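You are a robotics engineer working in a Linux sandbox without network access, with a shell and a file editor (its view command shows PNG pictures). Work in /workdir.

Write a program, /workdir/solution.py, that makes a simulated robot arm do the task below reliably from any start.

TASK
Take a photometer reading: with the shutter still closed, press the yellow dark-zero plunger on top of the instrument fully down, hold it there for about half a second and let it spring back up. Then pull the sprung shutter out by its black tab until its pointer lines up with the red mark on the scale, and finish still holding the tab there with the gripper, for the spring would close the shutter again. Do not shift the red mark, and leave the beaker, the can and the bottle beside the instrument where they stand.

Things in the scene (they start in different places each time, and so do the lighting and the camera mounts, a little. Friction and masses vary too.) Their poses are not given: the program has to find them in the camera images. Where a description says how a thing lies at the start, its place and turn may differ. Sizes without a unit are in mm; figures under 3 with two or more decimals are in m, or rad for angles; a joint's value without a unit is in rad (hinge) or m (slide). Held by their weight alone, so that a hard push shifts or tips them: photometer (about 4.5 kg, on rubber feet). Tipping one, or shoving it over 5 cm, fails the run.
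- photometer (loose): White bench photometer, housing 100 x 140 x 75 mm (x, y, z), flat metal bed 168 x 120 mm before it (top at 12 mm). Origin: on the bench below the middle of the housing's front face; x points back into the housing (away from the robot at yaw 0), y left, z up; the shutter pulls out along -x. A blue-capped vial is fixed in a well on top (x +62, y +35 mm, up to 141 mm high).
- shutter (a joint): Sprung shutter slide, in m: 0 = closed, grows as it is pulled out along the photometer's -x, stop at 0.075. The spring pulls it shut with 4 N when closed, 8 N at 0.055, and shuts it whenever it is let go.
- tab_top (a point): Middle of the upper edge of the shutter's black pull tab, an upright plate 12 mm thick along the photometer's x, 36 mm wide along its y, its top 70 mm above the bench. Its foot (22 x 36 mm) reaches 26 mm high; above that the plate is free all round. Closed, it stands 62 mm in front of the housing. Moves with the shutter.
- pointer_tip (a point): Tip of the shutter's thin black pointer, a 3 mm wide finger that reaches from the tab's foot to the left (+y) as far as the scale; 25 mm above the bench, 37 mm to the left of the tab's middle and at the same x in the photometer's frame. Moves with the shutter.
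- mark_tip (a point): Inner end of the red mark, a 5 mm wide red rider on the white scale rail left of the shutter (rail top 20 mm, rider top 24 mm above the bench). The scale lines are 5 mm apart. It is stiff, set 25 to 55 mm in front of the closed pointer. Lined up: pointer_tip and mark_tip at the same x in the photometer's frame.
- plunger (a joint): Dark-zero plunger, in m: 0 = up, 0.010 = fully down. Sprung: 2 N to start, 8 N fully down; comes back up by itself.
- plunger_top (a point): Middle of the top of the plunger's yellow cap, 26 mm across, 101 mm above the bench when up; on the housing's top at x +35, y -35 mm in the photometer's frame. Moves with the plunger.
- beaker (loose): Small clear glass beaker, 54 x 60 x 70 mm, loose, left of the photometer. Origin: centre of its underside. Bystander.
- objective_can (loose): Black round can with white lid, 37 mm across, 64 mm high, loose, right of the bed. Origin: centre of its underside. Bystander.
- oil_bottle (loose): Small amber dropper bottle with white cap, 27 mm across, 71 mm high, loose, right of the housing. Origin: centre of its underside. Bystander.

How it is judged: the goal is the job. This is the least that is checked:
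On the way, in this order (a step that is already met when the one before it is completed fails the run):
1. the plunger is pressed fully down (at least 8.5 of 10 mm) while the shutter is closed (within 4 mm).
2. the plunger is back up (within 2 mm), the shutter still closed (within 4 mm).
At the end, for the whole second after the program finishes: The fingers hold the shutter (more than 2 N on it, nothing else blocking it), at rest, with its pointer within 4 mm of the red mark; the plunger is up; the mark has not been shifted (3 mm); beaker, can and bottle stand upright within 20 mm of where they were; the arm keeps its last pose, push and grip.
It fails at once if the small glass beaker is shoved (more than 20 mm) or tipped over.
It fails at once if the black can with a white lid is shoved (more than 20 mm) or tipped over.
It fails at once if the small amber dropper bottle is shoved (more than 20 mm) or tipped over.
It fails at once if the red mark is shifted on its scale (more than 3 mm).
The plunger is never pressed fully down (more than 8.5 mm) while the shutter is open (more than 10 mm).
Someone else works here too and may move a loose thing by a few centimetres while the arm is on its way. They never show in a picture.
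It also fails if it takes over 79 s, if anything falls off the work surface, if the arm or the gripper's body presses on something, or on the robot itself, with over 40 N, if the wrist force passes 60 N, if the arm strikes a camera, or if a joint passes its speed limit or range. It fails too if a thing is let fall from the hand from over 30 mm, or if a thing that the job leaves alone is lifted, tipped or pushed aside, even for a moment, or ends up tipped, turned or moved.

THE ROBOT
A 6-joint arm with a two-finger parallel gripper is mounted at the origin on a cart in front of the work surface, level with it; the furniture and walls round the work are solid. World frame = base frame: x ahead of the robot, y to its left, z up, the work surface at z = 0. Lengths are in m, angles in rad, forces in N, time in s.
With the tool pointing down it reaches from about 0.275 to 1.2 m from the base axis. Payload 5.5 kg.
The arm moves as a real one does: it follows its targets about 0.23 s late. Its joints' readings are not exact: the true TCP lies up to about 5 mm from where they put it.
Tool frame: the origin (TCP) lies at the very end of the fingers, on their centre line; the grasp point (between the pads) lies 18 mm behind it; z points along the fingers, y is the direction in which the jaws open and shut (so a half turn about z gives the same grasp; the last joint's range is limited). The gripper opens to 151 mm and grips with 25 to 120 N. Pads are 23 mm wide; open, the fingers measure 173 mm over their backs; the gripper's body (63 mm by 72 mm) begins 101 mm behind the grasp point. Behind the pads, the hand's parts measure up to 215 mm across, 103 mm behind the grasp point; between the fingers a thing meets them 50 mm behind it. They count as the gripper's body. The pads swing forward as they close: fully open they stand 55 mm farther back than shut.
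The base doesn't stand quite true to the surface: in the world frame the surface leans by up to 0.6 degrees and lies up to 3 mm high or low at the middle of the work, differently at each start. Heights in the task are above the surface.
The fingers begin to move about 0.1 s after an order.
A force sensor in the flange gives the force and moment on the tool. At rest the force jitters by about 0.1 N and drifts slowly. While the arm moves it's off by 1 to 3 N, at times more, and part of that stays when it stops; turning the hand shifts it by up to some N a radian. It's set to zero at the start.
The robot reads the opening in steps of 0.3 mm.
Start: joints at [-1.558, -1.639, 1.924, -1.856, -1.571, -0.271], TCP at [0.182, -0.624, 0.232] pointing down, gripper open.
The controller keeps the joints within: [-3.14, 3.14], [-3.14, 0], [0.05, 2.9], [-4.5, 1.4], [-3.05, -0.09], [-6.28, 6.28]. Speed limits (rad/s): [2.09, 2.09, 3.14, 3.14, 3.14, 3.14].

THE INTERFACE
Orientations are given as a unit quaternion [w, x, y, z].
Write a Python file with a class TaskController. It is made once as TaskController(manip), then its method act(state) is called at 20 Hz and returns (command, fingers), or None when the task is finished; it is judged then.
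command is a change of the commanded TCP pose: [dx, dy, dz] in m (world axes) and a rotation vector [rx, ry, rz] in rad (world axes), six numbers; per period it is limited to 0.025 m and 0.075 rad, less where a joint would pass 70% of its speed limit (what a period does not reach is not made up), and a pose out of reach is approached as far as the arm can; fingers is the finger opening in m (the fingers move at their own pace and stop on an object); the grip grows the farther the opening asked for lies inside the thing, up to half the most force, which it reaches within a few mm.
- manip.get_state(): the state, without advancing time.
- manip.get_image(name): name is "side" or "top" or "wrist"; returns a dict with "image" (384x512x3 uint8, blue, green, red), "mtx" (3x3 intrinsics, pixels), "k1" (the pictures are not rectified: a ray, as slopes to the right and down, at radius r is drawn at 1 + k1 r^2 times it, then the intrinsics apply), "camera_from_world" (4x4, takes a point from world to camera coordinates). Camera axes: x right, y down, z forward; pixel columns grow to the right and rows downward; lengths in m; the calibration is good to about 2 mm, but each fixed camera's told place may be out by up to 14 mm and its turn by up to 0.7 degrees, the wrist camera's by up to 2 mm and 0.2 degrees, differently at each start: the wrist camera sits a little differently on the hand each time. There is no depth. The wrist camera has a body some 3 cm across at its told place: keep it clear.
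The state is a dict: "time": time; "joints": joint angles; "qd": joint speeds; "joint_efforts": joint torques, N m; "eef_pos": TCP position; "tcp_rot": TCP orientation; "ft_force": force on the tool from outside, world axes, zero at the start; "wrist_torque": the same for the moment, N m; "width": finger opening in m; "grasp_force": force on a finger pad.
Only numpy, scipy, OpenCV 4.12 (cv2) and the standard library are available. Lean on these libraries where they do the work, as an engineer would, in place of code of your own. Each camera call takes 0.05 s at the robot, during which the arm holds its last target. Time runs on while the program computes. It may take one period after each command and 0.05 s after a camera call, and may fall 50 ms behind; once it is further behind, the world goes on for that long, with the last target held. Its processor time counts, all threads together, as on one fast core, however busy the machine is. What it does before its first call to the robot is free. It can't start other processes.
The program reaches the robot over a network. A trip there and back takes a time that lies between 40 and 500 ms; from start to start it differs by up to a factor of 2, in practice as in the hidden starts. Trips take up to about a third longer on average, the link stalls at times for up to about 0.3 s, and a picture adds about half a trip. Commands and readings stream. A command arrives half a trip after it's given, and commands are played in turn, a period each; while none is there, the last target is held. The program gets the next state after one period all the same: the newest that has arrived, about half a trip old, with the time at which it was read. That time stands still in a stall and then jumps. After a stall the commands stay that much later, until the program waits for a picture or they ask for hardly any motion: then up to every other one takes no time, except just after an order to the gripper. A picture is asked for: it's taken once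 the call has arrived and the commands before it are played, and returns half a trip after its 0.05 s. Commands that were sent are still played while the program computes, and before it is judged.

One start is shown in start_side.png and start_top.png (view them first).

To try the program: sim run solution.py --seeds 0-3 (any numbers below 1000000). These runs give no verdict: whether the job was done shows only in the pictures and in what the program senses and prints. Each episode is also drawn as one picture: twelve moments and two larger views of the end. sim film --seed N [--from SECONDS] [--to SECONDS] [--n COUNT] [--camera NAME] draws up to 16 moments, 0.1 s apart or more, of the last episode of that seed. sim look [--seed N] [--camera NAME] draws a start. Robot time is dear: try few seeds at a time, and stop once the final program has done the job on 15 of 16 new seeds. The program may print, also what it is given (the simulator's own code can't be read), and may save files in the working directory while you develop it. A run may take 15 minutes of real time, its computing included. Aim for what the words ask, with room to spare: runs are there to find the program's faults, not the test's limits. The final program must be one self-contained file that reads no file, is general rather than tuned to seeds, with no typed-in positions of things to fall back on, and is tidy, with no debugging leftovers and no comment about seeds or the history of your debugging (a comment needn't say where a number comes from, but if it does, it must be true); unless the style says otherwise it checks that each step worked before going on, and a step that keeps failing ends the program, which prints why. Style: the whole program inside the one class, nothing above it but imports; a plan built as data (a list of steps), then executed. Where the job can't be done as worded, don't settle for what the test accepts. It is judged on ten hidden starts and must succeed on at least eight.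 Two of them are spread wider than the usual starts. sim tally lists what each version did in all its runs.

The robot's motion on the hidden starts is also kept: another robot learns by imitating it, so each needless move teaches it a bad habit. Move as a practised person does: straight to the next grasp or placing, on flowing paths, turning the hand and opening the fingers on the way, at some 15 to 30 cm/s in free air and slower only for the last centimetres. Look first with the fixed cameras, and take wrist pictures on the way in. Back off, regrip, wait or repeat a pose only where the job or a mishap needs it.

View /workdir/start_side.png

View /workdir/start_top.png

```bash
cd /workdir; ls -la; sim --help; sim run --help; sim look --help; sim film --help; nproc; python3 -V
```

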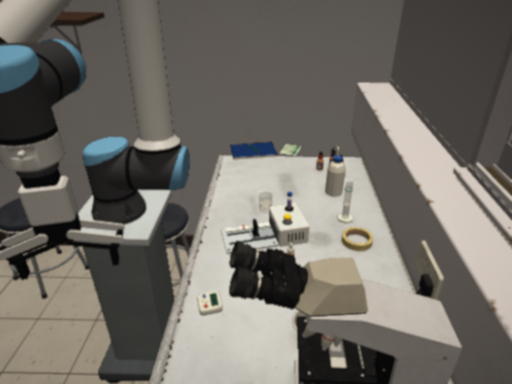

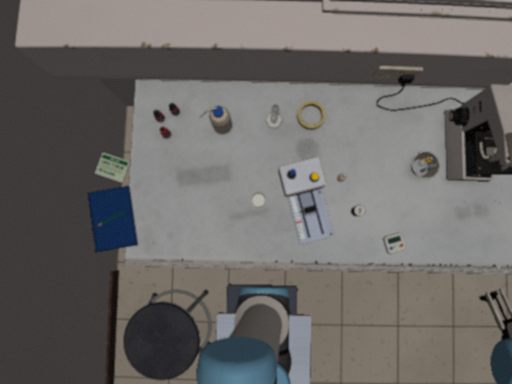

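```text
total 488
drwxr-xr-x  3 agent agent   4096 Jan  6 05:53 .
drwxr-xr-x 23 root  root    4096 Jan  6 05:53 ..
drwxr-xr-x  2 agent agent   4096 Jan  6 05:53 pics
-rw-r--r--  1 agent agent 227975 Jan  1  1970 start_side.png
-rw-r--r--  1 agent agent 254141 Jan  1  1970 start_top.png
usage: sim [-h] {run,look,film,tally} ...

positional arguments:
  {run,look,film,tally}

options:
  -h, --help            show this help message and exit
usage: sim run [-h] [--seeds SEEDS] [--film] program

positional arguments:
  program

options:
  -h, --help     show this help message and exit
  --seeds SEEDS
  --film
usage: sim look [-h] [--seed SEED] [--camera CAMERA]

options:
  -h, --help       show this help message and exit
  --seed SEED
  --camera CAMERA
usage: sim film [-h] [--seed SEED] [--from START] [--to STOP] [--n N]
                [--camera CAMERA]

options:
  -h, --help       show this help message and exit
  --seed SEED
  --from START
  --to STOP
  --n N
  --camera CAMERA
4
Python 3.13.15
```

```bash
cd /workdir; sim look --seed 1; sim look --seed 1 --camera wrist; sim look --seed 2 --camera top; ls -la pics; sim tally; python3 -c "import scipy,numpy;print(scipy.__version__,numpy.__version__)"; python3 -c "import matplotlib"
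```

```text
picture: /workdir/pics/look_1.png
picture: /workdir/pics/look_2.png
picture: /workdir/pics/look_3.png
total 760
drwxr-xr-x 2 agent agent   4096 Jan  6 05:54 .
drwxr-xr-x 3 agent agent   4096 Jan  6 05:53 ..
-rw-r--r-- 1 agent agent 226972 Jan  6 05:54 look_1.png
-rw-r--r-- 1 agent agent 275863 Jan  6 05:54 look_2.png
-rw-r--r-- 1 agent agent 258365 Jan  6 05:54 look_3.png
no runs yet
1.16.1 2.3.5
Traceback (most recent call last):
  File "<string>", line 1, in <module>
    import matplotlib
ModuleNotFoundError: No module named 'matplotlib'
```

View /workdir/pics/look_1.png

View /workdir/pics/look_2.png

View /workdir/pics/look_3.png

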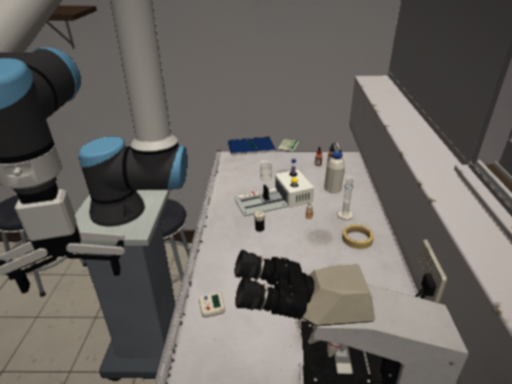

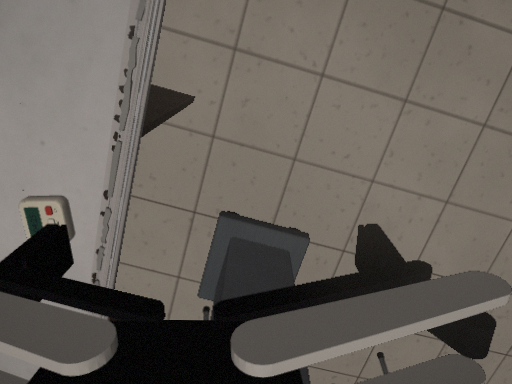

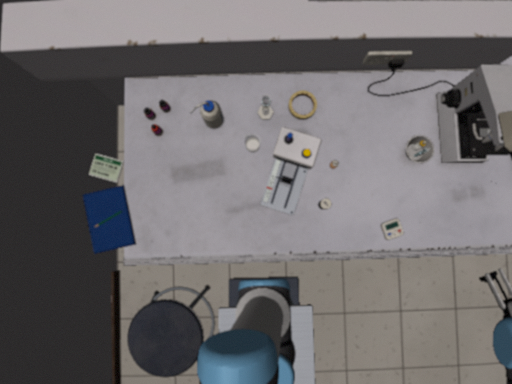

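```bash
cd /workdir; mkdir -p data; cat > probe0.py <<'E'
import numpy as np, pickle, time, os
class TaskController:
    def __init__(s, manip):
        s.m=manip
    def act(s, st):
        d={'st':st}
        for n in ('top','side','wrist'):
            d[n]=s.m.get_image(n)
            print(n, s.m.get_state()['time'])
        k=len(os.listdir('/workdir/data'))
        pickle.dump(d,open('/workdir/data/s%02d.pkl'%k,'wb'))
        if k==0:
            np.set_printoptions(precision=4,suppress=True)
            print(st)
            for n in ('top','side','wrist'):
                print(n,d[n]['mtx'],d[n]['k1'],np.linalg.inv(d[n]['camera_from_world']),sep='\n')
        return None
E
time sim run probe0.py --seeds 0-7; ls data pics
```

```text
seed 0: ran (3.7 s)
  peaks (forces smoothed over 0.04 s; joint_speed as a share of its limit): {'wrist_N': 0.04, 'joint_speed': 0.0}
  printed:
    top 0.5333
    side 1.3417
    wrist 2.1667
seed 1: ran (3.15 s)
  peaks (forces smoothed over 0.04 s; joint_speed as a share of its limit): {'wrist_N': 0.03, 'joint_speed': 0.0}
  printed:
    top 0.4083
    side 1.075
    wrist 1.6167
seed 2: ran (2.71 s)
  peaks (forces smoothed over 0.04 s; joint_speed as a share of its limit): {'wrist_N': 0.04, 'joint_speed': 0.0}
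  printed:
    top 0.3167
    side 0.8
    wrist 1.2583
    {'time': 0.0, 'joints': array([-1.558 , -1.6387,  1.9242, -1.8563, -1.5708, -0.271 ]), 'qd': array([ 0.    , -0.0003, -0.0003,  0.001 , -0.0006, -0.0004]), 'joint_efforts': array([ -0.2873, -39.6389, -47.2269,  -4.5521,  -0.0073,  -0.0119]), 'eef_pos': array([ 0.182, -0.624,  0.232]), 'tcp_rot': array([ 0. ,  0.8, -0.6, -0. ]), 'ft_force': array([0., 0., 0.]), 'wrist_torque': array([-0.0002,  0.0014,  0.0011]), 'grasp_force': 0.0, 'width': 0.15088000000000001}
    top
    [[414.3202   0.     257.9069]
     [  0.     414.3202 195.0776]
     [  0.       0.       1.    ]]
    -0.058996629648793264
    [[-0.0306 -0.9953  0.0916  0.4089]
     [-0.9994  0.0318  0.0117  0.0004]
     [-0.0146 -0.0912 -0.9957  1.4283]
     [ 0.      0.      0.      1.    ]]
    side
    [[392.1043   0.     260.3551]
     [  0.     392.1043 194.9199]
     [  0.       0.       1.    ]]
    0.03157940505375269
    [[ 0.9999 -0.0012 -0.0129  0.5652]
     [ 0.0105 -0.5091  0.8606 -1.1649]
     [-0.0076 -0.8607 -0.509   0.8101]
     [ 0.      0.      0.      1.    ]]
    wrist
    [[360.5074   0.     254.6498]
     [  0.     360.5074 186.2668]
     [  0.       0.       1.    ]]
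    -0.03103758775698755
    [[-0.9604 -0.2623 -0.0937  0.187 ]
     [-0.2785  0.9046  0.3225 -0.7179]
     [ 0.0002  0.3359 -0.9419  0.4562]
     [ 0.      0.      0.      1.    ]]
seed 3: ran (2.72 s)
  peaks (forces smoothed over 0.04 s; joint_speed as a share of its limit): {'wrist_N': 0.04, 'joint_speed': 0.0}
  printed:
    top 0.3417
    side 0.7917
    wrist 1.275
seed 4: ran (2.82 s)
  peaks (forces smoothed over 0.04 s; joint_speed as a share of its limit): {'wrist_N': 0.05, 'joint_speed': 0.0}
  printed:
    top 0.35
    side 0.85
    wrist 1.3667
seed 5: ran (3.27 s)
  peaks (forces smoothed over 0.04 s; joint_speed as a share of its limit): {'wrist_N': 0.05, 'joint_speed': 0.0}
  printed:
    top 0.525
    side 1.2
    wrist 1.775
seed 6: ran (3.57 s)
  peaks (forces smoothed over 0.04 s; joint_speed as a share of its limit): {'wrist_N': 0.04, 'joint_speed': 0.0}
  printed:
    top 0.425
    side 1.3833
    wrist 2.0583
seed 7: ran (3.04 s)
  peaks (forces smoothed over 0.04 s; joint_speed as a share of its limit): {'wrist_N': 0.03, 'joint_speed': 0.0}
  printed:
    top 0.4833
    side 1.0417
    wrist 1.5667
8 run
data:
s00.pkl
s01.pkl
s02.pkl
s03.pkl
s04.pkl
s05.pkl
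s06.pkl
s07.pkl

pics:
look_1.png
look_2.png
look_3.png

real	0m11.770s
user	0m0.030s
sys	0m0.004s
```

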